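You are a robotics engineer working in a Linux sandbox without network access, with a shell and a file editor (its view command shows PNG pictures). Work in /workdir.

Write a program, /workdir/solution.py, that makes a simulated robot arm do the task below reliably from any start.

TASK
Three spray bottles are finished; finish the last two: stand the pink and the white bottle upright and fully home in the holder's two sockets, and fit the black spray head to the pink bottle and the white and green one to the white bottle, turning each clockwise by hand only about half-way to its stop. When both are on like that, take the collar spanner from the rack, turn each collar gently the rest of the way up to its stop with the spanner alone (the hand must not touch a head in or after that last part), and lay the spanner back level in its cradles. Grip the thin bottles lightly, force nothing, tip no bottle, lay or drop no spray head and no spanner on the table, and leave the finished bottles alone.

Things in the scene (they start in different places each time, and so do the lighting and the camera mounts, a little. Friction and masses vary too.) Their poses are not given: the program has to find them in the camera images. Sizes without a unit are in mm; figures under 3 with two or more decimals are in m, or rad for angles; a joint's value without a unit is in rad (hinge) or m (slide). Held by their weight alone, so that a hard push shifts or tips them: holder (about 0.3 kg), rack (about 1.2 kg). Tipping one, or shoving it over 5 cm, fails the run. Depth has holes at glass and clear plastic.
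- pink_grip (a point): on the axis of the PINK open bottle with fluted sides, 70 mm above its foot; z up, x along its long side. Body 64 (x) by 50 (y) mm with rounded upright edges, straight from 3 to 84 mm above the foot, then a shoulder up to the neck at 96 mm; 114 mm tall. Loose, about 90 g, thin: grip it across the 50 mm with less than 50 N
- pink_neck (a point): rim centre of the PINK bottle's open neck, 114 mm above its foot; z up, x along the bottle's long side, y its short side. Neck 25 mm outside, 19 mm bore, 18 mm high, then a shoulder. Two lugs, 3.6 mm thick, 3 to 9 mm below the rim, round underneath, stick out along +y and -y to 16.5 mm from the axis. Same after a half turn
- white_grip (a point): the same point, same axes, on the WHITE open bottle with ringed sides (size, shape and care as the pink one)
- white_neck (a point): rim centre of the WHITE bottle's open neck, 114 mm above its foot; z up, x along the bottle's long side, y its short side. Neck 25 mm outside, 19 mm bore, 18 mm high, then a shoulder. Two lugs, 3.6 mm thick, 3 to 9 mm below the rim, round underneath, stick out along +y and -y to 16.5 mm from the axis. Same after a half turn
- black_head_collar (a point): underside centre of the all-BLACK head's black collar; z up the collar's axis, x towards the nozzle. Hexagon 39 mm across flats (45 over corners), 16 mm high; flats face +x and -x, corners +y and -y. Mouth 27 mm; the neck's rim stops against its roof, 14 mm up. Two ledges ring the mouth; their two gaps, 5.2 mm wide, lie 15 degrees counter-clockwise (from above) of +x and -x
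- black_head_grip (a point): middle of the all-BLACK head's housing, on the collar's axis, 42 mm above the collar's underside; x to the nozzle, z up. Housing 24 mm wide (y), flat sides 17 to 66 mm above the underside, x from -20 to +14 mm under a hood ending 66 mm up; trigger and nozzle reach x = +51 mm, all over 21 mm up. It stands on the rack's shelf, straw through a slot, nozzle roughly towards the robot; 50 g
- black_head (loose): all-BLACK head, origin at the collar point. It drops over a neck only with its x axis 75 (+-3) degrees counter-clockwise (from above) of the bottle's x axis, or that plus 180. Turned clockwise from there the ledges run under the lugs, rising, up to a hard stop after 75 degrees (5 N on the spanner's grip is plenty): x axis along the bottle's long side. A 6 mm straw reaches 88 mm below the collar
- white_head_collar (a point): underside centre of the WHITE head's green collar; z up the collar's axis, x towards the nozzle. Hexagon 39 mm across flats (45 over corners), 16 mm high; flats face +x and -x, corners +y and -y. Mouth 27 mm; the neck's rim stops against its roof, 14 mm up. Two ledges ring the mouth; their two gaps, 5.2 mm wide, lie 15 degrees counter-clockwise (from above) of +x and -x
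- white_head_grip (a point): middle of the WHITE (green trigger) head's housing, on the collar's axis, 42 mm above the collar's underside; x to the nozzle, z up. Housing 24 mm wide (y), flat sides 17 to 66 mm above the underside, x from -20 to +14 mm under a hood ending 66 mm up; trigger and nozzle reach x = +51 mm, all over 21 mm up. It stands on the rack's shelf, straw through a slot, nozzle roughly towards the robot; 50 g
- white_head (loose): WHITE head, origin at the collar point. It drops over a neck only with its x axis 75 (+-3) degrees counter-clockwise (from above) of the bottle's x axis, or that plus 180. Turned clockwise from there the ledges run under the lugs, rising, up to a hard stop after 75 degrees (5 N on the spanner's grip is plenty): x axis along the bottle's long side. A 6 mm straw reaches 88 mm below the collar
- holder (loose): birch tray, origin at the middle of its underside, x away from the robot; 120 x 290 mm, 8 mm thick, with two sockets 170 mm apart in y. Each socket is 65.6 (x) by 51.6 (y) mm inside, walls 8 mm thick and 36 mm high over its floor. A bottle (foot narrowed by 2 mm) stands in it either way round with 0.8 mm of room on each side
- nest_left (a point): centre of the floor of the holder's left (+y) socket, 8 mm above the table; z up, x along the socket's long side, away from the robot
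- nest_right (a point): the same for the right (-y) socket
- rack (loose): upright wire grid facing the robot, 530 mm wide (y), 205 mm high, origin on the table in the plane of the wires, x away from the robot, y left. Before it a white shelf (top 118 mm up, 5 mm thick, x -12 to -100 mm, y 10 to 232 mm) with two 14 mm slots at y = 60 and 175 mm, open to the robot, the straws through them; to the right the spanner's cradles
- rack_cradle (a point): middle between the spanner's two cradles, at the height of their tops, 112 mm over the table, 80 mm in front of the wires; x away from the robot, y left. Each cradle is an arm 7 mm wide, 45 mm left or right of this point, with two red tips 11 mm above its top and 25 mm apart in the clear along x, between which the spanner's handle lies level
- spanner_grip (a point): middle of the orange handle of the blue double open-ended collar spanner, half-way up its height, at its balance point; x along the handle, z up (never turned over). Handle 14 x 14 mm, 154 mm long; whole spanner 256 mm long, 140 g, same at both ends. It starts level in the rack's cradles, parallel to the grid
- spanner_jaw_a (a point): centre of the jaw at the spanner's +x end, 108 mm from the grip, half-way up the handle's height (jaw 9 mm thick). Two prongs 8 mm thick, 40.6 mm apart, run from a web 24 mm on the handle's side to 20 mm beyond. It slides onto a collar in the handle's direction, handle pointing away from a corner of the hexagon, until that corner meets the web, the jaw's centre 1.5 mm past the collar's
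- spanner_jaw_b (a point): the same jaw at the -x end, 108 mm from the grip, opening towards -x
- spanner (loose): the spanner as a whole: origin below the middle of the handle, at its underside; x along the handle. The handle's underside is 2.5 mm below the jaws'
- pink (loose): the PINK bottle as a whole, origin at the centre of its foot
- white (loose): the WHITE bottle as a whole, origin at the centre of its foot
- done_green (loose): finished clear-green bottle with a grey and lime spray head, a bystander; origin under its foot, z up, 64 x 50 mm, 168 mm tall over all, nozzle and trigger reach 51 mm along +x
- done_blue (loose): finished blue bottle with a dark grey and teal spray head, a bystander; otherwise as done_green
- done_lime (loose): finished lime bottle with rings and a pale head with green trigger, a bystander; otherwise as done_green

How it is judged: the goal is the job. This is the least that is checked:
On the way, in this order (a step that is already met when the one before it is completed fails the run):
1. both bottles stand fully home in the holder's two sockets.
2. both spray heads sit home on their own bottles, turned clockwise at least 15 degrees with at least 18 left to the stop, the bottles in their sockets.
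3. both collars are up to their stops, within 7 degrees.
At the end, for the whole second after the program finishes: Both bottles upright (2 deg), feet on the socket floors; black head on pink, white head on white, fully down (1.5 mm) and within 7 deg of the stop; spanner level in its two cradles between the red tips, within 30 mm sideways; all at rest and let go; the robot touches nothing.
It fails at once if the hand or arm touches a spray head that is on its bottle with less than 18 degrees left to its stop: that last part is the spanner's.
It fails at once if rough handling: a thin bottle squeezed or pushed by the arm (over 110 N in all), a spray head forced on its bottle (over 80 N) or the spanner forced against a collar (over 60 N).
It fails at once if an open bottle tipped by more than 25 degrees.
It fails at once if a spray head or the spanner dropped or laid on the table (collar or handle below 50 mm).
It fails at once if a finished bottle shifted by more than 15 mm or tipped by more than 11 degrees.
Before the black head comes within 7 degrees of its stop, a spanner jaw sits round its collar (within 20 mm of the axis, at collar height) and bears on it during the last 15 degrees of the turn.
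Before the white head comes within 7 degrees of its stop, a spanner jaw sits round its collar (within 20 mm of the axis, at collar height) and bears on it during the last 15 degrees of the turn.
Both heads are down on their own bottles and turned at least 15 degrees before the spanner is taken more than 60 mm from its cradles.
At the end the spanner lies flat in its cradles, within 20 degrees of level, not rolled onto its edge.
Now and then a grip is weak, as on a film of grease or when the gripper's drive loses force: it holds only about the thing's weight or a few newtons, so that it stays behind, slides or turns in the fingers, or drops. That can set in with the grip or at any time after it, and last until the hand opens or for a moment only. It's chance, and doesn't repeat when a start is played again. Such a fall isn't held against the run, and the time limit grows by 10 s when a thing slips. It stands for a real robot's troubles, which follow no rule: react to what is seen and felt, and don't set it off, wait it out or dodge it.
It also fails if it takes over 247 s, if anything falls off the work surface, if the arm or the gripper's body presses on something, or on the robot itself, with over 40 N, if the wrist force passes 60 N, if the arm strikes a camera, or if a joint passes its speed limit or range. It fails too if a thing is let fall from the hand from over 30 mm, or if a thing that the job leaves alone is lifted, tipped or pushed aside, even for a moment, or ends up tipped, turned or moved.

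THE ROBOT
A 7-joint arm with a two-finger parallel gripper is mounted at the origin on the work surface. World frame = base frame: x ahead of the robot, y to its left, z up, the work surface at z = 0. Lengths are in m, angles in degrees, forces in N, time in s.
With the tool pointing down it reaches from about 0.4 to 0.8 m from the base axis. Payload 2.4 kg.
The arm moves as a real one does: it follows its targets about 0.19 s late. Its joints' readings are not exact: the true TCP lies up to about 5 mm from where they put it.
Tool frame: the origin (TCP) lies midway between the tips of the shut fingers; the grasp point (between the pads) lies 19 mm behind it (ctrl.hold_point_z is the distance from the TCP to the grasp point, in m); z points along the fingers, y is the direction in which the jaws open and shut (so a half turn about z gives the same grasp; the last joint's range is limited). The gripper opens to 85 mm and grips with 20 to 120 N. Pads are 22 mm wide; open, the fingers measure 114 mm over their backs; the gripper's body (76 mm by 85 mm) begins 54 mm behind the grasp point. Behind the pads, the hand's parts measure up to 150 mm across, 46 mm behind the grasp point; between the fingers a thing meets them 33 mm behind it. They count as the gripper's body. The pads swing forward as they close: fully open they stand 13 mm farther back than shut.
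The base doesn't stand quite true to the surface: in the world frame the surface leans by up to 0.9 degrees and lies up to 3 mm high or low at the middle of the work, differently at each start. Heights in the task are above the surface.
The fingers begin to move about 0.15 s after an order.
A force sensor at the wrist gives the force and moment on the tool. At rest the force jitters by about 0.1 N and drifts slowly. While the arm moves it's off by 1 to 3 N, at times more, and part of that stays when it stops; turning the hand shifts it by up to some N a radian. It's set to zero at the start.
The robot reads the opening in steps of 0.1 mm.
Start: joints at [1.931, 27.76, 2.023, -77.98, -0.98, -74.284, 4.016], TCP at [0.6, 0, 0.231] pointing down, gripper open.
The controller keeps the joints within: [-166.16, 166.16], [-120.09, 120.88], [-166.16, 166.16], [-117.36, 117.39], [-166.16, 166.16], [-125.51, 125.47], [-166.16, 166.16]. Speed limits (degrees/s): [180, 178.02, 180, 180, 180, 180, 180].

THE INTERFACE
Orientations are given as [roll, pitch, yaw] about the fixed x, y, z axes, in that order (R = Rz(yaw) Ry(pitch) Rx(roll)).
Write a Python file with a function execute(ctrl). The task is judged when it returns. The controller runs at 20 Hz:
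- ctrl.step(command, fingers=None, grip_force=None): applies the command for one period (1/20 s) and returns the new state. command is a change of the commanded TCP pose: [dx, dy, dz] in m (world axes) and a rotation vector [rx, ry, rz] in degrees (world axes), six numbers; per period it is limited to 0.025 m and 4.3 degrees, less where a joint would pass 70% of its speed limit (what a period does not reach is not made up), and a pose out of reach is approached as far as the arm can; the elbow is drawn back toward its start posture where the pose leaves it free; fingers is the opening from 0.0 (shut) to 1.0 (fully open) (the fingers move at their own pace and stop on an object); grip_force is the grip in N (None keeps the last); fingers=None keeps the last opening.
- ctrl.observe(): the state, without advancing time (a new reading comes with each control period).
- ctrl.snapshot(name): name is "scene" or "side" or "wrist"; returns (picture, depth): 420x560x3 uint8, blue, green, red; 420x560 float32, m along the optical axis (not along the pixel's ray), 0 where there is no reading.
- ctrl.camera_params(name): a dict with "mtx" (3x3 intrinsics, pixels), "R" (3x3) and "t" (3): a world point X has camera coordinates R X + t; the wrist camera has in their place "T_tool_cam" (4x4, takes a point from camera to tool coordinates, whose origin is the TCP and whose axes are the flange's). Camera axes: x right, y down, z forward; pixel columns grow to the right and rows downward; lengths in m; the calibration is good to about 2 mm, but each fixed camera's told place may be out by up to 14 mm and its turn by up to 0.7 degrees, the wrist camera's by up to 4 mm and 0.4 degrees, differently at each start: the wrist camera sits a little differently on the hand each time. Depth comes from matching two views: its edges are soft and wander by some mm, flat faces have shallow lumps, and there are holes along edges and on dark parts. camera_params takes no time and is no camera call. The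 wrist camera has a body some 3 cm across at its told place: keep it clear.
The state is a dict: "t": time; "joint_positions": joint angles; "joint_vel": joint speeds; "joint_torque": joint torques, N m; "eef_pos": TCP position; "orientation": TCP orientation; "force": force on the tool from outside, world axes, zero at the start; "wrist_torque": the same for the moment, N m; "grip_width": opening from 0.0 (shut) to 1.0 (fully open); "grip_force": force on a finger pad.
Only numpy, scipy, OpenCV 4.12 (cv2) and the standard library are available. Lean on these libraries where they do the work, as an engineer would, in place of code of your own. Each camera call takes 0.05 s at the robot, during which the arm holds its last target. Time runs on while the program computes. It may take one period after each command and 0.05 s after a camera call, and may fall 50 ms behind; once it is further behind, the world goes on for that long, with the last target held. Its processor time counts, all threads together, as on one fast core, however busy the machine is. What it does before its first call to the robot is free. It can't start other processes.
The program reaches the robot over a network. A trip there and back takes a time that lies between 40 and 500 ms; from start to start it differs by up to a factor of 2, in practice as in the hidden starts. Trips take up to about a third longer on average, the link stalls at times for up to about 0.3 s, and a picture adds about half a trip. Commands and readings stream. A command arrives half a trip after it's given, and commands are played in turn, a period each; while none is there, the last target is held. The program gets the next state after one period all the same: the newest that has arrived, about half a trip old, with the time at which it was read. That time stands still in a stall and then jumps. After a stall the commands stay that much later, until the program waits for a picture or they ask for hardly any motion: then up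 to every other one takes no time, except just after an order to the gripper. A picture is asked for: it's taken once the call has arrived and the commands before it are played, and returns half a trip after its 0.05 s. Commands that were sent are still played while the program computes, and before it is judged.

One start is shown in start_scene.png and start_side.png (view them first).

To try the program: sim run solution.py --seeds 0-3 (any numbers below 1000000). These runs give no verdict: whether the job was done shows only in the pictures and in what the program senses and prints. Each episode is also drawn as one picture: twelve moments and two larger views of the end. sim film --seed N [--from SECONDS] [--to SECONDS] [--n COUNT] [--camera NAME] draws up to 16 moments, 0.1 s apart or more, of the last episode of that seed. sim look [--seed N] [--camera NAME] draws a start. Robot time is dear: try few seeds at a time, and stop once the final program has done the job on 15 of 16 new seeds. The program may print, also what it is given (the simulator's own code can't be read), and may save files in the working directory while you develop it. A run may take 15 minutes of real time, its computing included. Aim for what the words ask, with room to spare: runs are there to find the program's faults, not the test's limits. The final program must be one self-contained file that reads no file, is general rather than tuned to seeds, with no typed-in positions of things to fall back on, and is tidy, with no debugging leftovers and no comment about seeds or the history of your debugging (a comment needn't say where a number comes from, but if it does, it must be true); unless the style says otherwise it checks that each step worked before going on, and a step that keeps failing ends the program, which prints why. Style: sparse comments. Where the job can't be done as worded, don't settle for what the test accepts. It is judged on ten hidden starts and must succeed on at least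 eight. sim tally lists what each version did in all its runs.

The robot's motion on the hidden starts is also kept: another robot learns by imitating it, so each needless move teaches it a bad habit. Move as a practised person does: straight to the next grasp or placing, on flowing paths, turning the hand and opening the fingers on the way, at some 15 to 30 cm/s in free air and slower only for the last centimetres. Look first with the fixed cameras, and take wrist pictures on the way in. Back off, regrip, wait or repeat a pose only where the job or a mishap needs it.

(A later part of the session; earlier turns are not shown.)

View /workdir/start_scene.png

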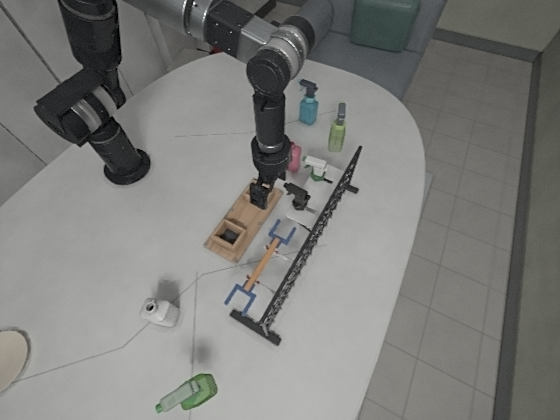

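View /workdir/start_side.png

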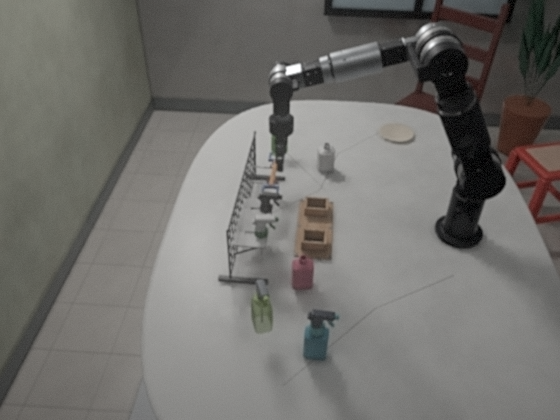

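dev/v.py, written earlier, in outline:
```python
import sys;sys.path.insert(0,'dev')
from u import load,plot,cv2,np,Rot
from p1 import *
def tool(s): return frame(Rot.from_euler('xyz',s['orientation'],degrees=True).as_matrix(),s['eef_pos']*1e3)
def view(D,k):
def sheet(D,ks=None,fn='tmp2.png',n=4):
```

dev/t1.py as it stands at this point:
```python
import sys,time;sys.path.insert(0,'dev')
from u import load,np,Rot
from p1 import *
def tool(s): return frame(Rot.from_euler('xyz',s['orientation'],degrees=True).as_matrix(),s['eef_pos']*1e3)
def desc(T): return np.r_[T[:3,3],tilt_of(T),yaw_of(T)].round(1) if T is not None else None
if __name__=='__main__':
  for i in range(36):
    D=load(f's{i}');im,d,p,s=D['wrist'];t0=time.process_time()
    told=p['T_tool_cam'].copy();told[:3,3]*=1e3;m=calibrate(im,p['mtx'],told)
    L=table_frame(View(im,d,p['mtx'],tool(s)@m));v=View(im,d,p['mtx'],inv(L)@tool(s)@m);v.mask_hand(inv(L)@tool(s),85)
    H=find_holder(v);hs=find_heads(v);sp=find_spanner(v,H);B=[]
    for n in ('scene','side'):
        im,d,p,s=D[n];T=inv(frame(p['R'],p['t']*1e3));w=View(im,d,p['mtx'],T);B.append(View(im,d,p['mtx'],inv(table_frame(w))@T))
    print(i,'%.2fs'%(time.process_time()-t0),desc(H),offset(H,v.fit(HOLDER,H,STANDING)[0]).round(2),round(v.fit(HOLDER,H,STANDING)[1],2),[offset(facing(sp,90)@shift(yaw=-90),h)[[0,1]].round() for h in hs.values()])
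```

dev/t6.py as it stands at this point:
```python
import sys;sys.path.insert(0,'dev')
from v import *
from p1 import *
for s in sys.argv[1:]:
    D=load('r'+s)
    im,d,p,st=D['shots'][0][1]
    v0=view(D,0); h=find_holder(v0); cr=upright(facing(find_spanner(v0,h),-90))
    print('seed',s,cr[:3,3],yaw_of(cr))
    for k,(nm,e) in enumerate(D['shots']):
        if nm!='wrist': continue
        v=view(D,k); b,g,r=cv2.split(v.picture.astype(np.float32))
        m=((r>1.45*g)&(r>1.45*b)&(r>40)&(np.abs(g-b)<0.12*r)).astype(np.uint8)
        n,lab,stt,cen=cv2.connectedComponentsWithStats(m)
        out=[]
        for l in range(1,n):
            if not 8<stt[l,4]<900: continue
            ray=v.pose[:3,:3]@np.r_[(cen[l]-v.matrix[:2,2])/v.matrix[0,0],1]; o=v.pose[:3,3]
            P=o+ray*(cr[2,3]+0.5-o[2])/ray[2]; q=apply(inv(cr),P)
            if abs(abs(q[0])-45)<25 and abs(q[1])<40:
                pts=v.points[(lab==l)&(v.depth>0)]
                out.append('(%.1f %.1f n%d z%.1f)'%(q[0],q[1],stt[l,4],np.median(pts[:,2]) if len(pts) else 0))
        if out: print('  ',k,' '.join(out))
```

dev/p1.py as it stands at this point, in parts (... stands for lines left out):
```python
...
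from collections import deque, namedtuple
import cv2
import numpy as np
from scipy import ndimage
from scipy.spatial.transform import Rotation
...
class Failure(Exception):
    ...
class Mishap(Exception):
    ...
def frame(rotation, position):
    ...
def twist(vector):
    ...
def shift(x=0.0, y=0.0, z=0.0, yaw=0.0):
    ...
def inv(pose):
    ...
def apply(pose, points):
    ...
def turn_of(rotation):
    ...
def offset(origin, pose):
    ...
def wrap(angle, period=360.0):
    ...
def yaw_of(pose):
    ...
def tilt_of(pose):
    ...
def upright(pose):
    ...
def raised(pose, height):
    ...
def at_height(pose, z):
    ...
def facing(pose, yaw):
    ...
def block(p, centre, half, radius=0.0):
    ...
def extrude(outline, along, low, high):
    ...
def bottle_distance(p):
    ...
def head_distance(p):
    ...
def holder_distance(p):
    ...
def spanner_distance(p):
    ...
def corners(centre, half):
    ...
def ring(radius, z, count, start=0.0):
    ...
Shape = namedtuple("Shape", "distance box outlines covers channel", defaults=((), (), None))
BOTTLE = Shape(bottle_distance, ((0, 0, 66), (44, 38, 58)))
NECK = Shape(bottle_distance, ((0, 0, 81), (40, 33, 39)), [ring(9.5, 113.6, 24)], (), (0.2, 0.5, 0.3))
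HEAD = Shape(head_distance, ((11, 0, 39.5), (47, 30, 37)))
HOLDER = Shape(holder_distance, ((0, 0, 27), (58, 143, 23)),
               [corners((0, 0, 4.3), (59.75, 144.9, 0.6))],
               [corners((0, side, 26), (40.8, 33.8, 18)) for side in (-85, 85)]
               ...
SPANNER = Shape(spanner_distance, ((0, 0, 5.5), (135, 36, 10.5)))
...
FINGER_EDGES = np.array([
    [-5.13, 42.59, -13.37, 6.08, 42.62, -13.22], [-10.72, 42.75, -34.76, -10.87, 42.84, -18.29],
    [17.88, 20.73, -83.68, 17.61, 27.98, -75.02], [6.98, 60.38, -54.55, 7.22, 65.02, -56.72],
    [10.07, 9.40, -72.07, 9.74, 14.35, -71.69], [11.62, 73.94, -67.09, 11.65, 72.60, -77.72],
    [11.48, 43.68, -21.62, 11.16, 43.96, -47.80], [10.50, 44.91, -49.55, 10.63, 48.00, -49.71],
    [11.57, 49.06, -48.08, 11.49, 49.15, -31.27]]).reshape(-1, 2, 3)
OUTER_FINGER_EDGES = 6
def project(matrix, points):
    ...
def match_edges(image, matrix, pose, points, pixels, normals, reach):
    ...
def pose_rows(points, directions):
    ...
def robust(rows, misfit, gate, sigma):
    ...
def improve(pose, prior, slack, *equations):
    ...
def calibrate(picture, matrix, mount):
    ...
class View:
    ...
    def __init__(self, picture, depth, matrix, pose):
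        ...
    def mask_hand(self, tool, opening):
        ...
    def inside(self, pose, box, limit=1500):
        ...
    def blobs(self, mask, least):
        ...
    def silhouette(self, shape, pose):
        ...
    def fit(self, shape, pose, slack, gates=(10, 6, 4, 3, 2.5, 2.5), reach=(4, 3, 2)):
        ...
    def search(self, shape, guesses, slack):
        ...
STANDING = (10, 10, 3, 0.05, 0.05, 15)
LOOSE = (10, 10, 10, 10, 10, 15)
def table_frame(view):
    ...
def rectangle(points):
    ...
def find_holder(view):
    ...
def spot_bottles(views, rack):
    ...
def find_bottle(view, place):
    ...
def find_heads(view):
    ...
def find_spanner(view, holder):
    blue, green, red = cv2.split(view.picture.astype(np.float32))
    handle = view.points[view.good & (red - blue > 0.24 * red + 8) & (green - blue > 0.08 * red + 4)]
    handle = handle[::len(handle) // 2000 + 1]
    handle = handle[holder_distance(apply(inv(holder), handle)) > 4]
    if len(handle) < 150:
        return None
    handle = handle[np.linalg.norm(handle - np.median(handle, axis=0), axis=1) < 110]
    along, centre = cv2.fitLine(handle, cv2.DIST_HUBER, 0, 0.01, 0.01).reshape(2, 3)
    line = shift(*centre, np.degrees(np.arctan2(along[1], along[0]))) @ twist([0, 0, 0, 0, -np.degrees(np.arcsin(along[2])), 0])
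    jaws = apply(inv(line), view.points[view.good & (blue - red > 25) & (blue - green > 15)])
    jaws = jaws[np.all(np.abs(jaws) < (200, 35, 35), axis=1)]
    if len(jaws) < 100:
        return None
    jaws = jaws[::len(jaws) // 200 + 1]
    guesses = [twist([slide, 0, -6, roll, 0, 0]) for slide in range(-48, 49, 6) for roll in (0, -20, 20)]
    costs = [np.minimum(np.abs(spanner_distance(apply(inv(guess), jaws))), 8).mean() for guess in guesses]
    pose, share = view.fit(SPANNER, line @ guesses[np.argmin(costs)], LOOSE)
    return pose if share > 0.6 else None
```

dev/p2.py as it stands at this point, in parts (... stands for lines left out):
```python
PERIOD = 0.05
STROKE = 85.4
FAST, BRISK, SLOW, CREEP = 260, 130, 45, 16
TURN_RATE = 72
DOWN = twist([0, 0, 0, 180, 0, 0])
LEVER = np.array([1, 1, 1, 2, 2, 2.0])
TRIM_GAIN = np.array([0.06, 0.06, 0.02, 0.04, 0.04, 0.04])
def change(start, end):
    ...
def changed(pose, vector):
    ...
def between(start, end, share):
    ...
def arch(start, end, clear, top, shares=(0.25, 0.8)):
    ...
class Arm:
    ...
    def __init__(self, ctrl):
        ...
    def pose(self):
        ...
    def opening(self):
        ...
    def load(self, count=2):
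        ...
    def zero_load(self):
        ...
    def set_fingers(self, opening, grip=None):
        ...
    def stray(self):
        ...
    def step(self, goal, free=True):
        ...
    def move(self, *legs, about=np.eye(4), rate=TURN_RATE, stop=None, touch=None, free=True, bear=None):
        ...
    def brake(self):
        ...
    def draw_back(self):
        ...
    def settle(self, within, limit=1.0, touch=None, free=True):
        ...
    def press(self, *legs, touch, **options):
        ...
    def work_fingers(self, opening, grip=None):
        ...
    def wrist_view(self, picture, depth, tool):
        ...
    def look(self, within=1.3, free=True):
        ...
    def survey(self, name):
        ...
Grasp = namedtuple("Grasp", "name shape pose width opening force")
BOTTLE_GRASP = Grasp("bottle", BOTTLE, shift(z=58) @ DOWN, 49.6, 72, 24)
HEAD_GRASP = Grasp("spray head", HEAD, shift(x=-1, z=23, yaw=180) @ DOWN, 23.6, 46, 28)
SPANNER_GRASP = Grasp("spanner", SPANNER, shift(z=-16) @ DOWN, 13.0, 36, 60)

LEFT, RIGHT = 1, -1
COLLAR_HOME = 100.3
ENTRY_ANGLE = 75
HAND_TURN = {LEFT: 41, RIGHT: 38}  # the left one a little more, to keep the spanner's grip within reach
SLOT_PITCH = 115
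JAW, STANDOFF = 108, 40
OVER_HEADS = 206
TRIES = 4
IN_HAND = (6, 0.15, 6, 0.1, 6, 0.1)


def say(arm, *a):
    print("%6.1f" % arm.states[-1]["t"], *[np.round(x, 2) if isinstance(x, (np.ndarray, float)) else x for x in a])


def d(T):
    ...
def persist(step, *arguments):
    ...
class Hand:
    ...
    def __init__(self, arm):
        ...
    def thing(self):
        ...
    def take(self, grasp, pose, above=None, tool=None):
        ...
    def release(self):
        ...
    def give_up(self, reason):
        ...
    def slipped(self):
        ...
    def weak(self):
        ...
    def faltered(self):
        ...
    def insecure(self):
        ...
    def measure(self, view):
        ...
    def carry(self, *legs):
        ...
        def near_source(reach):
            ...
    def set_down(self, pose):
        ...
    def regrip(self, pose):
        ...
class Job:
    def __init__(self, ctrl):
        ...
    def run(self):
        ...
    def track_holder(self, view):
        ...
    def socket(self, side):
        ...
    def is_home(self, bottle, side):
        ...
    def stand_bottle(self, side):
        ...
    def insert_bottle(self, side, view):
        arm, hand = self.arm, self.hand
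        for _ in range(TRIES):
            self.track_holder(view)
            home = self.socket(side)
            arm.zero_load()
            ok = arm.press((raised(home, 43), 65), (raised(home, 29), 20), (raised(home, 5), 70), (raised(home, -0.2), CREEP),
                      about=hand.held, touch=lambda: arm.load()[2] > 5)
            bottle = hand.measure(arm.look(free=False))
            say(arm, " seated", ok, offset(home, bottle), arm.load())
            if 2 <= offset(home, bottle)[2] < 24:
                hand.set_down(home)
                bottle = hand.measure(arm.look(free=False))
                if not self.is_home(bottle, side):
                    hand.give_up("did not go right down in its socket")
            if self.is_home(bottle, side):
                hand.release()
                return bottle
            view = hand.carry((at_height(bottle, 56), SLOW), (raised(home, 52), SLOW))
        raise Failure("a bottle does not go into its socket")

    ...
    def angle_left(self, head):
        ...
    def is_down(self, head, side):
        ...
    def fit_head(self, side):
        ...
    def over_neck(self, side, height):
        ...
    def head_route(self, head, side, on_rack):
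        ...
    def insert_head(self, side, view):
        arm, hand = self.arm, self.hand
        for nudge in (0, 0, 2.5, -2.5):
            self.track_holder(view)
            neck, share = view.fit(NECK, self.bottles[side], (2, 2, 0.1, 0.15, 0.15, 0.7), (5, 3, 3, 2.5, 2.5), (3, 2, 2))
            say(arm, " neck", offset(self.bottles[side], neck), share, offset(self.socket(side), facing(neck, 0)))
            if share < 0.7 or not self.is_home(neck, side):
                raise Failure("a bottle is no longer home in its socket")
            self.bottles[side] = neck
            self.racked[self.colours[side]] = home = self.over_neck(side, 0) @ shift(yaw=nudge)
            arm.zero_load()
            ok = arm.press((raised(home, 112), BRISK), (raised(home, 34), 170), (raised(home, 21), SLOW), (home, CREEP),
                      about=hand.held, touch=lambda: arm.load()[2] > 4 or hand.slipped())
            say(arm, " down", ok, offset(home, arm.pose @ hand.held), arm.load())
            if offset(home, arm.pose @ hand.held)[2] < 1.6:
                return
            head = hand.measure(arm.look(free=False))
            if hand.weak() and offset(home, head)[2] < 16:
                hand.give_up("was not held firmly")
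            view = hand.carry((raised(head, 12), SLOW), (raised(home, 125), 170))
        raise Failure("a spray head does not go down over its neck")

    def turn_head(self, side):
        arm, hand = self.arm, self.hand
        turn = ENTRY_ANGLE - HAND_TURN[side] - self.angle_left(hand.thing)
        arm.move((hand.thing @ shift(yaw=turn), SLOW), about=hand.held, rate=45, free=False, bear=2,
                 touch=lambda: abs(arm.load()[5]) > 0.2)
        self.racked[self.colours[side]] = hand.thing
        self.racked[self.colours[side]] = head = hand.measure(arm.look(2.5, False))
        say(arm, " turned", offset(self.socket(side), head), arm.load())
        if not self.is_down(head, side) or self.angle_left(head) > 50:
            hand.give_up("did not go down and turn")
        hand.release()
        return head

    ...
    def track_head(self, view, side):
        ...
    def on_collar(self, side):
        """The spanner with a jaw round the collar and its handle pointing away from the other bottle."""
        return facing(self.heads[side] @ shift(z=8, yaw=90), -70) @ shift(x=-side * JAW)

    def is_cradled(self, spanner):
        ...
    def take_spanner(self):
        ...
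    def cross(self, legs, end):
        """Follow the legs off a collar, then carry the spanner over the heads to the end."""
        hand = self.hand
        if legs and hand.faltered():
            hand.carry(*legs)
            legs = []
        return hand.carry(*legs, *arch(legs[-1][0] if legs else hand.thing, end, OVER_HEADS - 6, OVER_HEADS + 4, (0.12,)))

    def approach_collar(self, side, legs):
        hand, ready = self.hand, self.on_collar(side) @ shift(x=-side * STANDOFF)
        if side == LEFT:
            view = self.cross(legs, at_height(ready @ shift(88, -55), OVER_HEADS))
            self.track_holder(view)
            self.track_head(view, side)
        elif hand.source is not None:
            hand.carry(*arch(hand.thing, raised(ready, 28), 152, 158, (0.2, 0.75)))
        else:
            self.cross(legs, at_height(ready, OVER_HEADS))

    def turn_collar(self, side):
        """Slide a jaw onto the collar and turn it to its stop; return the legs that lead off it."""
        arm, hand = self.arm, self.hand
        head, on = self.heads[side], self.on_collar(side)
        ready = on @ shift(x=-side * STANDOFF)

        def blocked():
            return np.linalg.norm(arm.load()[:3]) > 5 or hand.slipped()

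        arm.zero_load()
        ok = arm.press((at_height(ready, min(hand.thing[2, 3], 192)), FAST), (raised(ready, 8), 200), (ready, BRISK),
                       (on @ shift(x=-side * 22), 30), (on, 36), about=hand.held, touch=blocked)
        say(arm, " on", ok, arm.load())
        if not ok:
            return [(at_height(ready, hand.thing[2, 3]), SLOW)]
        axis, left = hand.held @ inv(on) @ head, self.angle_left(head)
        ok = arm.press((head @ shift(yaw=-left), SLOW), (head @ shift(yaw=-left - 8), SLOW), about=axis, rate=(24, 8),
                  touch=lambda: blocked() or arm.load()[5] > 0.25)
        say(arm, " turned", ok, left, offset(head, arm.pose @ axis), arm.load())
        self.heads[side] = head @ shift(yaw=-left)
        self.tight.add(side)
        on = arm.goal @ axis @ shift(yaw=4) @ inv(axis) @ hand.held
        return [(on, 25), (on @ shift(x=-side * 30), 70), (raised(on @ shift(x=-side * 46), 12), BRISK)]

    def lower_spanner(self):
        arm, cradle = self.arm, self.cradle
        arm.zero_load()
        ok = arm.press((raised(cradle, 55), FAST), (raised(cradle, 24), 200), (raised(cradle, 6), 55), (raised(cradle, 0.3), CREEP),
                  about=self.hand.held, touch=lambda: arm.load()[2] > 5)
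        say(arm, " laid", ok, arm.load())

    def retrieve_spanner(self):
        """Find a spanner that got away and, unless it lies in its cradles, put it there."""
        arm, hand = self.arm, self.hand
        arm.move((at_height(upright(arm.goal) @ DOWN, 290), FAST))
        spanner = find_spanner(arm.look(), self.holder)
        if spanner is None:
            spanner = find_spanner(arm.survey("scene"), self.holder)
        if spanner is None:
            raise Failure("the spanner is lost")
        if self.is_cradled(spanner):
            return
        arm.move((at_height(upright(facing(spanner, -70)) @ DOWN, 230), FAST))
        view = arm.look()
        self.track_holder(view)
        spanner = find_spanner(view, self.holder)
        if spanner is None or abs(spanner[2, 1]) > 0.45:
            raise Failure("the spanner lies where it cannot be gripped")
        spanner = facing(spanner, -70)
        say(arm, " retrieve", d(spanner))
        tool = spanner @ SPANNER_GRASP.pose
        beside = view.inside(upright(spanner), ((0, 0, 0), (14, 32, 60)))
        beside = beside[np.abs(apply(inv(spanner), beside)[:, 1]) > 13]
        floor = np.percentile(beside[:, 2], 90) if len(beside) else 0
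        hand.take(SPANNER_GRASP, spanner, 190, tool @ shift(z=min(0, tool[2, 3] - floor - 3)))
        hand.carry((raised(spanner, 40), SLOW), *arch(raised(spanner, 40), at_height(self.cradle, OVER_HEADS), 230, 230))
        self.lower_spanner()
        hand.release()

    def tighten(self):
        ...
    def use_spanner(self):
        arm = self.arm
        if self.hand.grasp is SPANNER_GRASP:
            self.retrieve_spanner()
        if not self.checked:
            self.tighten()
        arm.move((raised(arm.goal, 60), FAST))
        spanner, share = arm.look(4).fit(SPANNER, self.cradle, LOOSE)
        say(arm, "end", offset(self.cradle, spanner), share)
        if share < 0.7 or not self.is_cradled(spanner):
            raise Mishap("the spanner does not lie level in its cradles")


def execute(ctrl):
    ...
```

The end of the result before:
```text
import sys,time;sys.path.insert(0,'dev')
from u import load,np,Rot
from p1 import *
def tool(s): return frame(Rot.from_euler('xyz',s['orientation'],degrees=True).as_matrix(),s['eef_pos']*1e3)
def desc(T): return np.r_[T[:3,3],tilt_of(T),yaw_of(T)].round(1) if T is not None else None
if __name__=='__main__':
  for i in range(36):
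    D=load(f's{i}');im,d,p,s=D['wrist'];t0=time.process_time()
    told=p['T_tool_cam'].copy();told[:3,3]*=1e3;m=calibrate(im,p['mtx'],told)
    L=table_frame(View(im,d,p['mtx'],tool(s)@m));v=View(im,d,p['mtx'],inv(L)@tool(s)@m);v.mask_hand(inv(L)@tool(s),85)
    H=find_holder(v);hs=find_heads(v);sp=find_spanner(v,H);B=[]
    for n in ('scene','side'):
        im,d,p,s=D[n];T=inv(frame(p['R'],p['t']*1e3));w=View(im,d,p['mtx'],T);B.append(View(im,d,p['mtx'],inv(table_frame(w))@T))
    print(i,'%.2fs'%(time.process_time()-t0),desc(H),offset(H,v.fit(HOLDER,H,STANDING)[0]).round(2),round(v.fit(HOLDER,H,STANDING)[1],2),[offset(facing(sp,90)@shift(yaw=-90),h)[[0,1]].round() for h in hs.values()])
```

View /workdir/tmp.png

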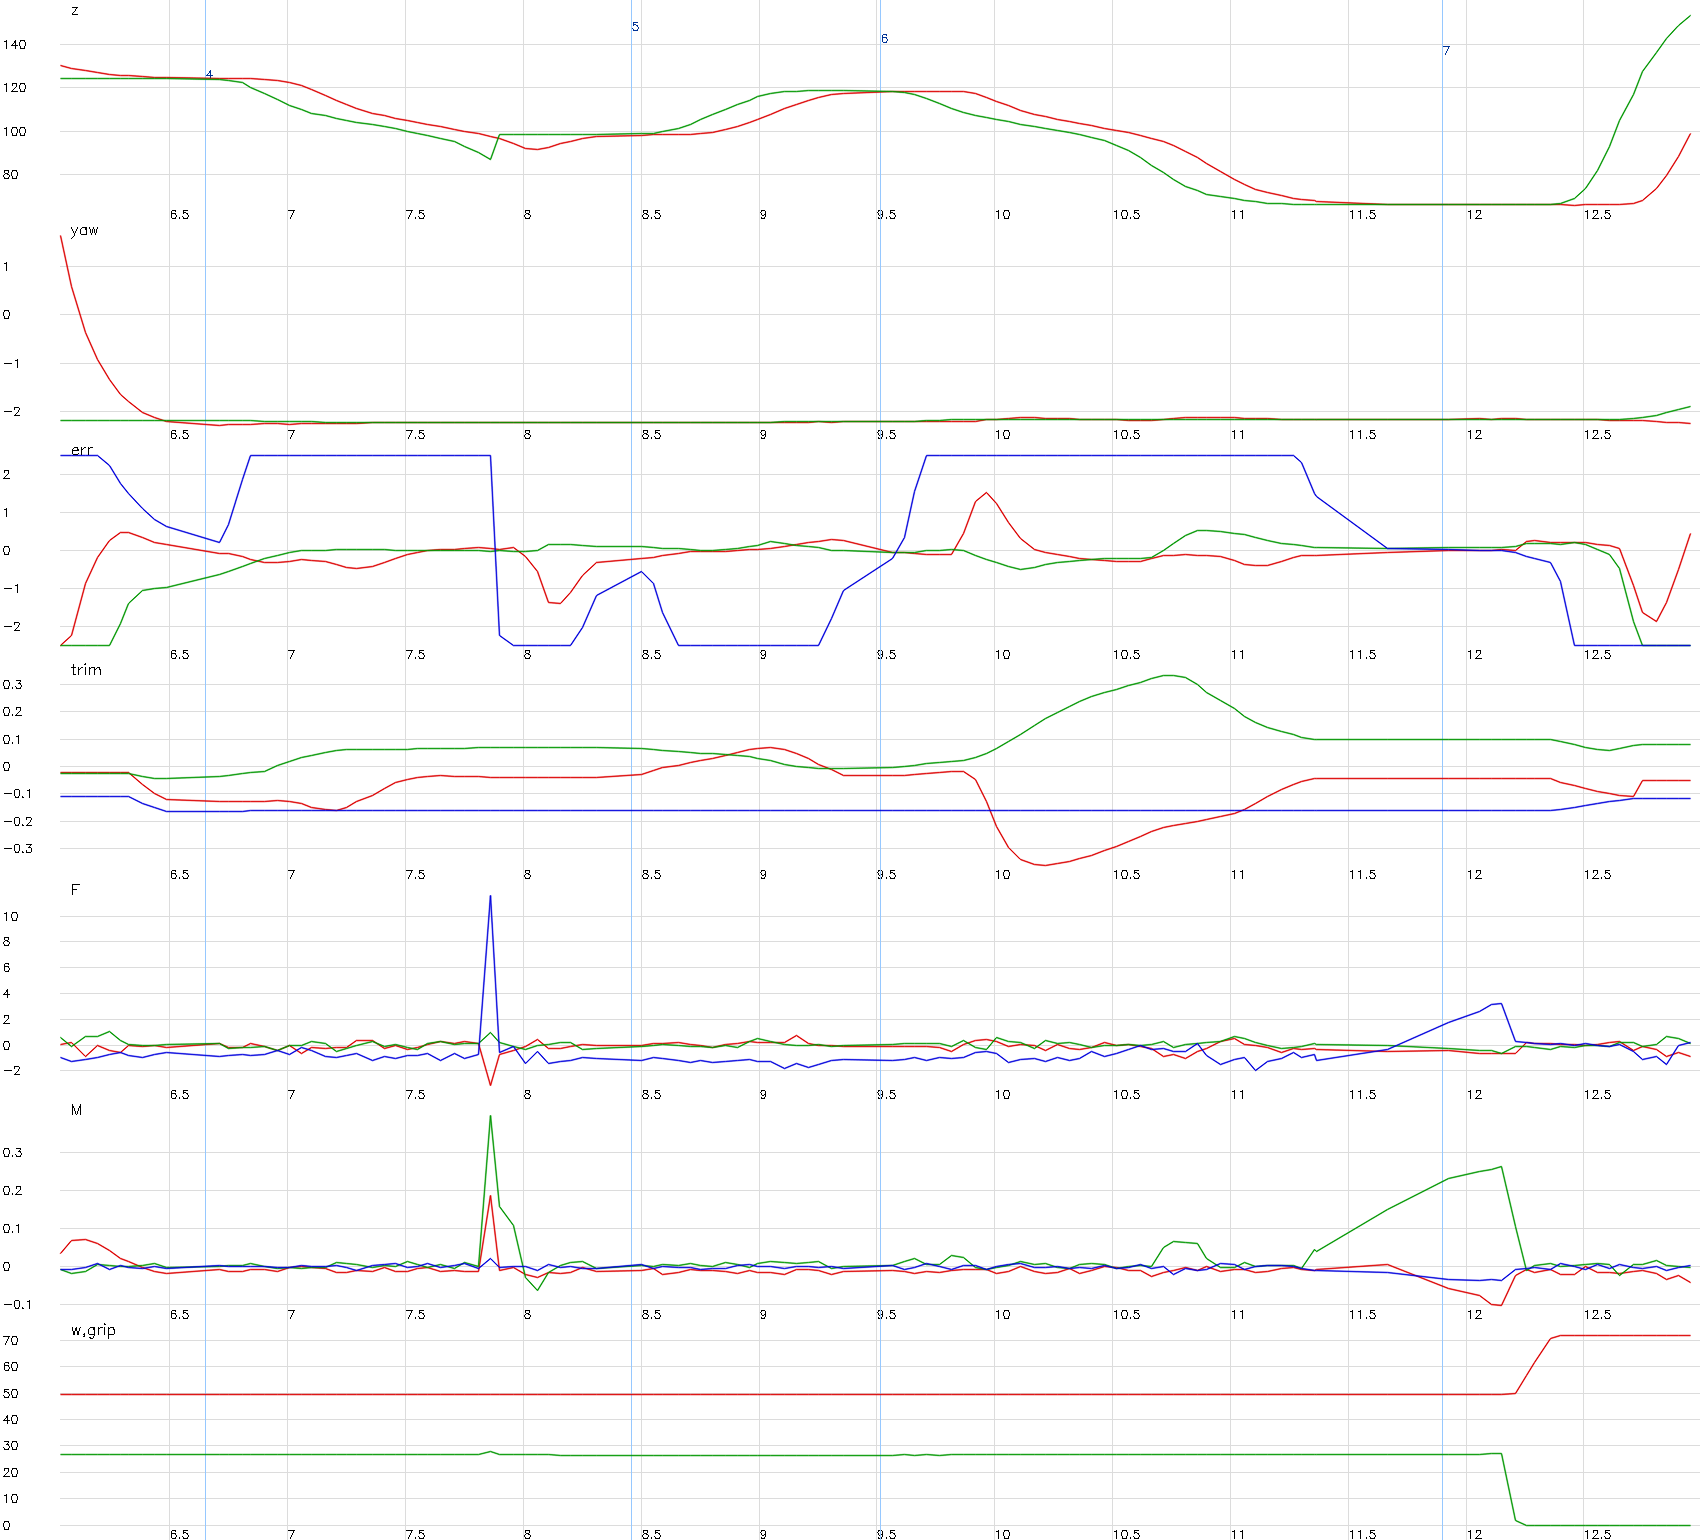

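```bash
cd /workdir && cat > dev/t7.py <<'E'
import sys;sys.path.insert(0,'dev')
from v import *
for s in sys.argv[1:]:
    D=load('r'+s);L=D['log']
    M=np.array([(inv(D['level'])@tool(l[2]))[:3,3] for l in L]);F=np.array([np.r_[l[2]['force'],l[2]['wrist_torque']] for l in L]);w=np.array([l[2]['grip_width']*85.4 for l in L]);t=np.array([l[2]['t'] for l in L])
    m=(abs(w-49.6)<1)&(M[:,2]<104)&(M[:,2]>69)&(abs(M[:,1])<130)
    from scipy import ndimage
    lab,n=ndimage.label(m)
    for k in range(1,n+1):
        f=F[lab==k]
        if len(f)>5: print(s,round(t[lab==k][0],1),'Mx',f[:,3].min().round(2),f[:,3].max().round(2),'My',f[:,4].min().round(2),f[:,4].max().round(2),'Fz',f[:,2].max().round(1))
E
python3 dev/t7.py 2 3 4 5 6 7 8 9
cat > dev/t8.py <<'E'
import sys,pickle;sys.path.insert(0,'dev')
from t1 import *
import os
if not os.path.exists('data/lay.pk'):
  out=[]
  for i in range(36):
    D=load(f's{i}');im,d,p,s=D['wrist']
    told=p['T_tool_cam'].copy();told[:3,3]*=1e3;m=calibrate(im,p['mtx'],told)
    L=table_frame(View(im,d,p['mtx'],tool(s)@m));v=View(im,d,p['mtx'],inv(L)@tool(s)@m);v.mask_hand(inv(L)@tool(s),85)
    H=find_holder(v);out.append((H,upright(facing(find_spanner(v,H),-90))))
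  pickle.dump(out,open('data/lay.pk','wb'))
out=pickle.load(open('data/lay.pk','rb'))
P=[]
for x in (-45,45):
    for y in np.arange(-24,80,3): P+=[(x-3.5,y,-7),(x+3.5,y,-7)]
    for y in (-15,15):
        for z in (-4,0,4): P+=[(x+a,y+b,z) for a,b in ((2.5,0),(-2.5,0),(0,2.5),(0,-2.5))]
P+=[(x,80,z) for x in range(-400,130,10) for z in (0,20,40)]
P=np.array(P,float)
for pitch in (0,4,6,7):
  res=[]
  for H,C in out:
    W=apply(C,P);best=1e9
    for left in range(-8,41,4):
      for so in ([0,10,20,30,40] if left>32 or left<0 else [0]):
        S=H@shift(0,-85,116.3,left-90)@twist([0,0,0,0,-pitch,0])@shift(x=108+so)
        best=min(best,spanner_distance(apply(inv(S),W)).min())
    res.append(best)
  print(pitch,np.sort(res).round(1))
E
python3 dev/t8.py
```

```text
2 7.1 Mx -0.07 0.0 My -0.01 0.01 Fz -0.4
2 16.1 Mx -0.02 -0.0 My -0.01 0.01 Fz -0.3
3 6.9 Mx -0.02 0.0 My -0.0 0.02 Fz -0.7
3 16.0 Mx -0.02 -0.0 My 0.01 0.15 Fz 0.4
4 7.6 Mx -0.01 0.01 My -0.02 0.0 Fz -0.3
4 16.4 Mx -0.04 0.01 My -0.0 0.17 Fz 0.1
5 7.8 Mx -0.02 0.0 My -0.02 0.0 Fz -0.7
5 16.9 Mx -0.04 -0.01 My -0.01 0.01 Fz 0.4
6 7.5 Mx -0.02 0.01 My -0.01 0.13 Fz 1.2
6 16.4 Mx -0.02 0.02 My -0.01 0.03 Fz -0.1
7 7.6 Mx -0.03 0.19 My -0.06 0.4 Fz 11.6
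7 10.4 Mx -0.03 0.0 My -0.0 0.07 Fz 0.1
7 19.5 Mx -0.02 -0.0 My -0.01 0.01 Fz -0.3
8 7.6 Mx -0.01 0.01 My -0.01 0.01 Fz -0.4
8 16.0 Mx -0.01 0.01 My -0.02 0.01 Fz -0.5
9 7.1 Mx -0.03 0.09 My -0.02 0.07 Fz 1.6
9 16.5 Mx -0.01 0.08 My -0.01 0.15 Fz -0.5
0 [-5.5 -3.4 -2.7 -0.2 -0.1  0.1  0.1  0.2  0.2  0.9  6.6  7.9 12.3 14.7 15.6 17.8 21.  21.3 24.3 25.  27.3 29.7 30.1 30.9 35.  35.8 40.7 41.3 42.1 44.  46.6 48.2 52.5 56.8 58.1 65. ]
4 [-0.8 -0.1  2.   2.2  2.8  2.9  3.4  4.3  6.3  8.5 13.9 15.1 16.6 19.1 19.5 20.7 22.6 24.3 25.5 28.  29.5 31.6 32.1 33.3 35.9 36.9 41.3 43.1 43.5 44.5 47.7 48.7 53.9 58.1 59.3 66.1]
6 [ 5.6  6.5  7.6  9.   9.2  9.3  9.6 10.2 10.2 12.2 16.  17.5 19.1 21.  21.9 23.  24.7 26.4 27.4 30.9 31.3 33.  34.3 35.4 37.3 37.5 42.4 43.9 45.2 45.5 48.1 49.7 54.5 59.6 60.7 67.4]
7 [ 8.8  9.8 10.6 11.5 12.3 12.6 13.  13.4 13.6 14.9 17.8 19.4 20.1 21.9 23.1 24.3 26.1 27.3 28.4 31.7 33.3 33.7 35.2 36.1 38.1 38.2 43.1 44.4 46.2 46.5 48.5 50.4 54.9 59.9 61.  68.1]
```

```bash
cd /workdir && cat > dev/t9.py <<'E'
import sys,pickle;sys.path.insert(0,'dev')
from t1 import *
import cv2
out=pickle.load(open('data/lay.pk','rb'))
img=np.full((1000,1400,3),255,np.uint8)
def px(p): return np.c_[700-p[:,1],950-p[:,0]].astype(int)
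res=[]
for i,(H,C) in enumerate(out):
    D=load(f's{i}');B=[]
    for n in ('scene','side'):
        im,d,p,s=D[n];T=inv(frame(p['R'],p['t']*1e3));w=View(im,d,p['mtx'],T);B.append(View(im,d,p['mtx'],inv(table_frame(w))@T))
    spots=spot_bottles(B,C@shift(yaw=90))
    P=np.vstack([b.points[b.good&(b.points[...,2]>60)&(b.points[...,2]<180)] for b in B]).astype(float)
    P=P[(np.hypot(P[:,0],P[:,1])>200)&(np.abs(P[:,1])<700)&(P[:,0]<950)&(P[:,0]>0)]
    for s in spots[:2]: P=P[np.linalg.norm(P[:,:2]-s,axis=1)>55]
    q=apply(inv(C@shift(yaw=90)),P);P=P[~((q[:,0]>-50)&(q[:,0]<130)&(q[:,1]>-150)&(q[:,1]<420))]
    u=px(P);img[u[:,1].clip(0,999),u[:,0].clip(0,1399)]=(0,0,0)
    for s in spots[:2]: cv2.circle(img,tuple(px(s[None])[0].tolist()),30,(0,0,255))
    best=[1e9,1e9]
    for k,side in enumerate((1,-1)):
      for left in (-8,0,10,20,30,36):
        for so in ([0,46] if left>32 or left<0 else [0]):
            S=H@shift(0,85*side,116.3,left-90)@shift(x=-side*(108+so))
            Q=P.copy();Q[:,2]=116.3
            best[k]=min(best[k],spanner_distance(apply(inv(S),Q)).min())
            u=px(apply(S,np.array([[-side*128,-28,0],[-side*128,28,0.]])));cv2.line(img,tuple(u[0].tolist()),tuple(u[1].tolist()),(255,0,0))
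    res.append(best);print(i,np.round(best),len(spots),np.round(spots[:2]).tolist())
cv2.imwrite('tmp.png',img)
E
python3 dev/t9.py
```

View /workdir/tmp.png

```text
0 [17. 25.] 2 [[498.0, -322.0], [457.0, 293.0]]
1 [-1. 56.] 3 [[540.0, -291.0], [522.0, 287.0]]
2 [ 3. -1.] 3 [[481.0, -261.0], [497.0, 320.0]]
3 [-3. 17.] 3 [[534.0, -302.0], [470.0, 339.0]]
4 [44.  2.] 2 [[505.0, 336.0], [491.0, -311.0]]
5 [42. 45.] 3 [[516.0, -280.0], [510.0, 288.0]]
6 [ 2. 46.] 3 [[523.0, -303.0], [517.0, 285.0]]
7 [45. 24.] 2 [[447.0, -304.0], [480.0, 299.0]]
8 [33. 12.] 2 [[453.0, -347.0], [535.0, 270.0]]
9 [ 3. 59.] 2 [[531.0, -266.0], [480.0, 331.0]]
10 [ 7. 15.] 3 [[497.0, -317.0], [486.0, 339.0]]
11 [-0.  8.] 3 [[529.0, 277.0], [483.0, -308.0]]
12 [58. 91.] 3 [[515.0, 334.0], [461.0, -273.0]]
13 [ 4. -3.] 2 [[476.0, 319.0], [513.0, -268.0]]
14 [ 6. 36.] 3 [[516.0, -350.0], [497.0, 332.0]]
15 [58. 56.] 3 [[514.0, -287.0], [489.0, 338.0]]
16 [25. 17.] 2 [[469.0, -319.0], [540.0, 292.0]]
17 [ 9. 48.] 2 [[542.0, -285.0], [468.0, 308.0]]
18 [ 71. 103.] 2 [[542.0, -337.0], [485.0, 326.0]]
19 [-3. 11.] 2 [[524.0, -303.0], [482.0, 285.0]]
20 [61. 40.] 3 [[521.0, -308.0], [508.0, 306.0]]
21 [29. 52.] 2 [[465.0, -319.0], [492.0, 309.0]]
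22 [69.  7.] 3 [[501.0, -312.0], [483.0, 289.0]]
23 [13. 21.] 2 [[535.0, -350.0], [467.0, 320.0]]
24 [ 4. 17.] 2 [[452.0, -294.0], [513.0, 299.0]]
25 [ 5. 82.] 2 [[486.0, -303.0], [492.0, 280.0]]
26 [97.  1.] 2 [[544.0, -335.0], [485.0, 340.0]]
27 [58. 43.] 3 [[507.0, 334.0], [522.0, -297.0]]
28 [26. -3.] 3 [[451.0, -278.0], [466.0, 308.0]]
29 [-1.  1.] 3 [[534.0, 286.0], [525.0, -275.0]]
30 [60. 52.] 2 [[498.0, -343.0], [482.0, 317.0]]
31 [56.  3.] 3 [[508.0, -277.0], [520.0, 296.0]]
32 [-4. 96.] 3 [[501.0, 332.0], [521.0, -271.0]]
33 [ 1. 77.] 2 [[531.0, -319.0], [494.0, 272.0]]
34 [20. 13.] 3 [[471.0, -291.0], [453.0, 309.0]]
35 [ 5. 83.] 3 [[526.0, -344.0], [514.0, 270.0]]
```

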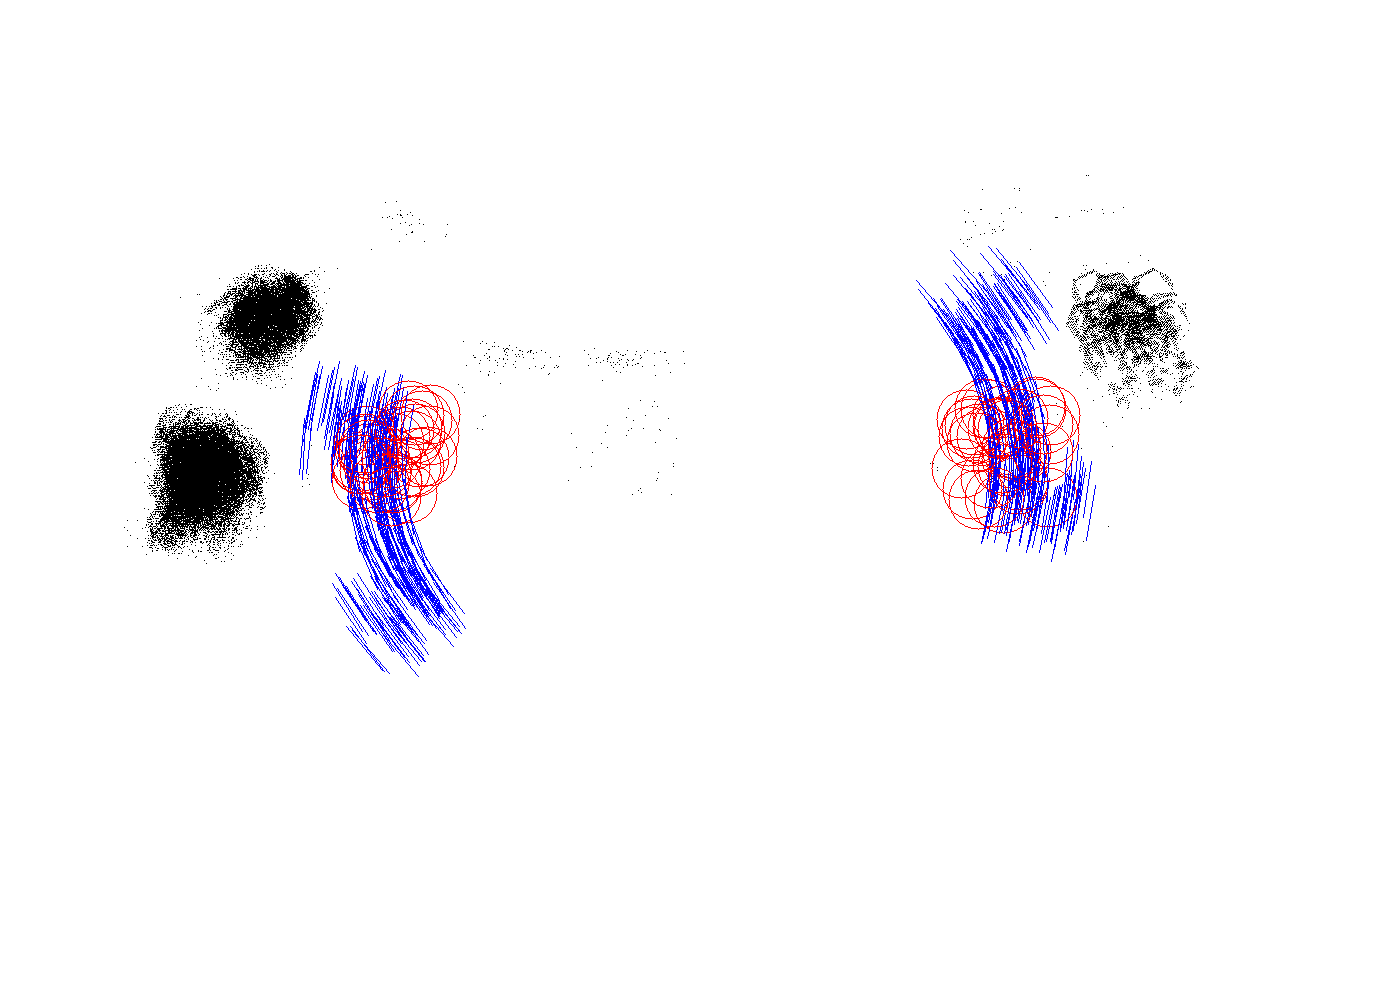

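```bash
cd /workdir && cat >> dev/t9.py <<'E'
r=[]
from scipy.spatial import cKDTree
for i,(H,C) in enumerate(out):
    D=load(f's{i}');B=[]
    for n in ('scene','side'):
        im,d,p,s=D[n];T=inv(frame(p['R'],p['t']*1e3));w=View(im,d,p['mtx'],T);B.append(View(im,d,p['mtx'],inv(table_frame(w))@T))
    spots=spot_bottles(B,C@shift(yaw=90))[:2]
    P=np.vstack([b.points[b.good&(b.points[...,2]>105)&(b.points[...,2]<180)] for b in B]).astype(float)
    P=P[(np.hypot(P[:,0],P[:,1])>200)&(np.abs(P[:,1])<700)&(P[:,0]<950)&(P[:,0]>0)]
    for s in spots: P=P[np.linalg.norm(P[:,:2]-s,axis=1)>45]
    r.append([np.sort(np.linalg.norm(P[:,:2]-s,axis=1))[8] for s in sorted(spots,key=lambda s:s[1])])
print(np.sort(np.array(r),axis=0).T.round())
E
python3 dev/t9.py | tail -4
python3 - <<'E'
import re
p1=open('/workdir/dev/p1.py').read(); p2=open('/workdir/dev/p2.py').read()
p1=p1.replace("    return pose if share > 0.6 else None\n","    return pose if share > 0.8 else None\n")
p1+='''

def find_cradle(view, guess):
    """The pose of a spanner centred between the red tips, or the guess if too few of them show."""
    blue, green, red = cv2.split(view.picture.astype(np.float32))
    mask = (red > 1.45 * np.maximum(green, blue)) & (np.abs(green - blue) < 0.12 * red) & (red > 40)
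    _, _, stats, centres = cv2.connectedComponentsWithStats(mask.astype(np.uint8))
    centres = centres[(stats[:, cv2.CC_STAT_AREA] > 12) & (stats[:, cv2.CC_STAT_AREA] < 400)]
    camera = inv(guess) @ view.pose
    rays = np.c_[(centres - view.matrix[:2, 2]) / view.matrix[0, 0], np.ones(len(centres))] @ camera[:3, :3].T
    seen = camera[:3, 3] - rays * camera[2, 3] / rays[:, 2:]
    tips = corners(0, (45, 15, 0))[::2]
    gaps = seen[None] - tips[:, None]
    for gap in sorted(gaps.reshape(-1, 3), key=np.linalg.norm):
        tip, blob = np.nonzero(np.linalg.norm(gaps - gap, axis=2) < 5)
        if np.linalg.norm(gap) < 40 and len(set(tip)) >= 3:
            rows = [np.c_[pose_rows(tips[tip], np.tile(axis, (len(tip), 1))), gaps[tip, blob] @ axis]
                    for axis in np.eye(3)]
            return improve(guess, guess, (40, 40, 40, 10, 10, 10), *rows)
    return guess
'''
open('/workdir/dev/p1.py','w').write(p1)
def rep(a,b):
    global p2
    assert p2.count(a)==1,(p2.count(a),a)
    p2=p2.replace(a,b)
rep("HAND_TURN = {LEFT: 41, RIGHT: 38}  # the left one a little more, to keep the spanner's grip within reach\n","HAND_TURN = 40\n")
rep("HAND_TURN[side]","HAND_TURN")
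rep("JAW, STANDOFF = 108, 40\n","JAW, STANDOFF = 108, 40\nSLANT = 7  # the handle rises from the collar, so that its far end passes over the cradles\nSOCKET_AIM = -0.4  # evens out a bias of the fits along the socket\n")
rep("""            home = self.socket(side)
            arm.zero_load()""","""            home = self.socket(side) @ shift(x=SOCKET_AIM)
            arm.zero_load()""")
rep("about=hand.held, touch=lambda: arm.load()[2] > 5)\n            bottle","about=hand.held, touch=lambda: arm.load()[2] > 7)\n            bottle")
rep("if 2 <= offset(home, bottle)[2] < 24:","if 2 <= offset(home, bottle)[2] < 32:")
rep("return facing(self.heads[side] @ shift(z=8, yaw=90), -70) @ shift(x=-side * JAW)",
    "jaw = facing(self.heads[side] @ shift(z=7.7, yaw=90), -70)\n        return jaw @ twist([0, 0, 0, 0, side * SLANT, 0]) @ shift(x=-side * JAW)")
rep("        self.track_holder(view)\n        self.track_head(view, RIGHT)\n","        self.cradle = find_cradle(view, upright(spanner))\n        say(arm, ' cradle', offset(spanner, self.cradle))\n        self.track_holder(view)\n        self.track_head(view, RIGHT)\n")
rep("""        return hand.carry(*legs, *arch(legs[-1][0] if legs else hand.thing, end, OVER_HEADS - 6, OVER_HEADS + 4, (0.12,)))""",
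"""        start = upright(legs[-1][0] if legs else hand.thing)
        return hand.carry(*legs, *arch(start, upright(end), OVER_HEADS - 6, OVER_HEADS + 4, (0.12,)))""")
rep("at_height(ready @ shift(88, -55), OVER_HEADS)","at_height(upright(ready) @ shift(88, -55), OVER_HEADS)")
rep("raised(ready, 28), 152, 158, (0.2, 0.75)","raised(ready, 22), 152, 158, (0.2, 0.75)")
rep("""        ok = arm.press((at_height(ready, min(hand.thing[2, 3], 192)), FAST), (raised(ready, 8), 200), (ready, BRISK),""",
"""        over = [(at_height(upright(ready), 194), FAST)] if hand.thing[2, 3] > 194 else []
        ok = arm.press(*over, (raised(ready, 8), 200), (ready, BRISK),""")
rep("            return [(at_height(ready, hand.thing[2, 3]), SLOW)]","            return [(at_height(ready, max(ready[2, 3], hand.thing[2, 3])), SLOW)]")
a=p2.index("    def lower_spanner(self):"); b=p2.index("    def retrieve_spanner")
p2=p2[:a]+'''    def lower_spanner(self):
        """Lower the spanner between the tips; if it meets one, rise and look for them again."""
        arm, hand = self.arm, self.hand
        for _ in range(TRIES):
            arm.zero_load()
            legs = [(55, FAST), (24, 200), (8, 40), (4, 30), (0.3, CREEP)]
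            ok = arm.press(*[(raised(self.cradle, z), speed) for z, speed in legs], about=hand.held,
                      touch=lambda: arm.load()[2] > 5)
            say(arm, " laid", ok, offset(self.cradle, arm.pose @ hand.held), arm.load())
            if hand.faltered():
                hand.measure(arm.look(free=False))
            if self.is_cradled(arm.pose @ hand.held):
                return
            view = hand.carry((raised(hand.thing, 40), BRISK), (self.cradle @ shift(-30, -45, 75), FAST))
            self.cradle = find_cradle(view, self.cradle)
        raise Failure("the spanner does not go down into its cradles")

'''+p2[b:]
rep("""        spanner, share = arm.look(4).fit(SPANNER, self.cradle, LOOSE)""","""        spanner, share = arm.look(4).fit(SPANNER, self.cradle, LOOSE)""")
rep("if share < 0.7 or not self.is_cradled(spanner):","if share < 0.85 or not self.is_cradled(spanner):")
open('/workdir/dev/p2.py','w').write(p2)
E
cat > dev/t6.py <<'E'
import sys;sys.path.insert(0,'dev')
from v import *
from p1 import *
for s in sys.argv[1:]:
    D=load('r'+s)
    v0=view(D,0); h=find_holder(v0); cr=upright(facing(find_spanner(v0,h),-90))
    print('seed',s,cr[:3,3],yaw_of(cr))
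    for k,(nm,e) in enumerate(D['shots']):
        if nm!='wrist': continue
        c=find_cradle(view(D,k),cr)
        if c is not cr: print('  ',k,offset(cr,c))
E
python3 dev/t6.py 4 5 6 7 8 9
```

```text
34 [20. 13.] 3 [[471.0, -291.0], [453.0, 309.0]]
35 [ 5. 83.] 3 [[526.0, -344.0], [514.0, 270.0]]
[[ 78.  81.  84.  86.  87.  89.  95.  96. 101. 102. 102. 103. 104. 105. 106. 108. 111. 117. 121. 123. 126. 129. 132. 133. 137. 141. 143. 147. 151. 151. 154. 159. 170. 170. 170. 199.]
 [107. 113. 121. 122. 126. 126. 128. 131. 132. 133. 133. 133. 134. 136. 137. 138. 140. 140. 141. 141. 143. 143. 145. 146. 146. 148. 148. 150. 150. 150. 153. 159. 163. 164. 170. 178.]]
seed 4 [ 645.31 -137.3   119.12] -91.08056837937572
   0 [ 3.66 -2.39  0.   -0.    0.   -0.5 ]
   15 [ 2.95 -2.12  0.   -0.   -0.   -0.43]
   17 [ 3.25 -1.43  0.   -0.   -0.   -0.32]
   18 [ 3.61 -2.42  0.    0.   -0.   -0.47]
   21 [ 3.41 -2.17  0.   -0.   -0.   -0.46]
seed 5 [ 633.8  -139.88  118.85] -93.1544946958314
   0 [-2.1   1.21  0.    0.   -0.    1.01]
   10 [-3.05 -0.06  0.    0.   -0.    1.17]
   16 [-0.44  0.67  0.    0.    0.    0.77]
   19 [-1.02  1.31  0.    0.   -0.    0.49]
   20 [-0.83  0.48  0.    0.    0.    0.97]
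   21 [-0.99  0.56 -0.   -0.   -0.    0.65]
   24 [-0.54  0.93  0.    0.    0.    0.89]
seed 6 [ 646.45 -130.26  118.72] -90.59437678175516
   0 [-4.65  3.65  0.    0.    0.    0.28]
   10 [-5.28  3.09  0.   -0.   -0.   -0.35]
   13 [-6.83  2.31  0.    0.    0.   -0.28]
   15 [-3.39  3.05  0.    0.    0.    0.32]
   19 [-3.33  3.11  0.    0.    0.    0.07]
seed 7 [ 650.2  -114.03  119.2 ] -86.76907413595978
   0 [ 1.52 -2.4   0.   -0.   -0.   -1.11]
   15 [ 1.47 -1.82  0.    0.   -0.   -1.11]
   17 [ 1.76 -1.89  0.   -0.    0.   -0.67]
   18 [ 2.39 -2.6   0.    0.   -0.   -0.98]
   21 [ 1.65 -2.53  0.   -0.   -0.   -1.08]
seed 8 [ 646.99 -141.72  119.13] -89.7747404541782
   0 [-0.52  2.33  0.   -0.    0.   -0.43]
   10 [-1.35  3.16  0.   -0.    0.   -0.85]
   15 [-0.26  2.14  0.   -0.    0.   -0.26]
   16 [-0.28  1.7   0.    0.    0.   -0.2 ]
   19 [-15.65  -4.79   0.    -0.     0.    -1.65]
   20 [-16.42  -4.54   0.    -0.     0.    -1.42]
   21 [-15.8   -4.69   0.    -0.     0.    -1.64]
   23 [-15.59  -4.49   0.    -0.    -0.    -1.71]
seed 9 [ 652.74 -113.29  118.6 ] -86.60437802386322
   0 [ 1.35  2.19  0.    0.   -0.   -0.56]
   10 [-0.27  1.51  0.   -0.   -0.   -0.4 ]
   13 [-2.6   0.82  0.    0.    0.   -1.  ]
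   15 [ 1.48  1.19  0.   -0.   -0.   -0.57]
   16 [ 2.85  1.01  0.    0.   -0.   -0.49]
   19 [ 1.59  1.67  0.   -0.    0.   -0.55]
```

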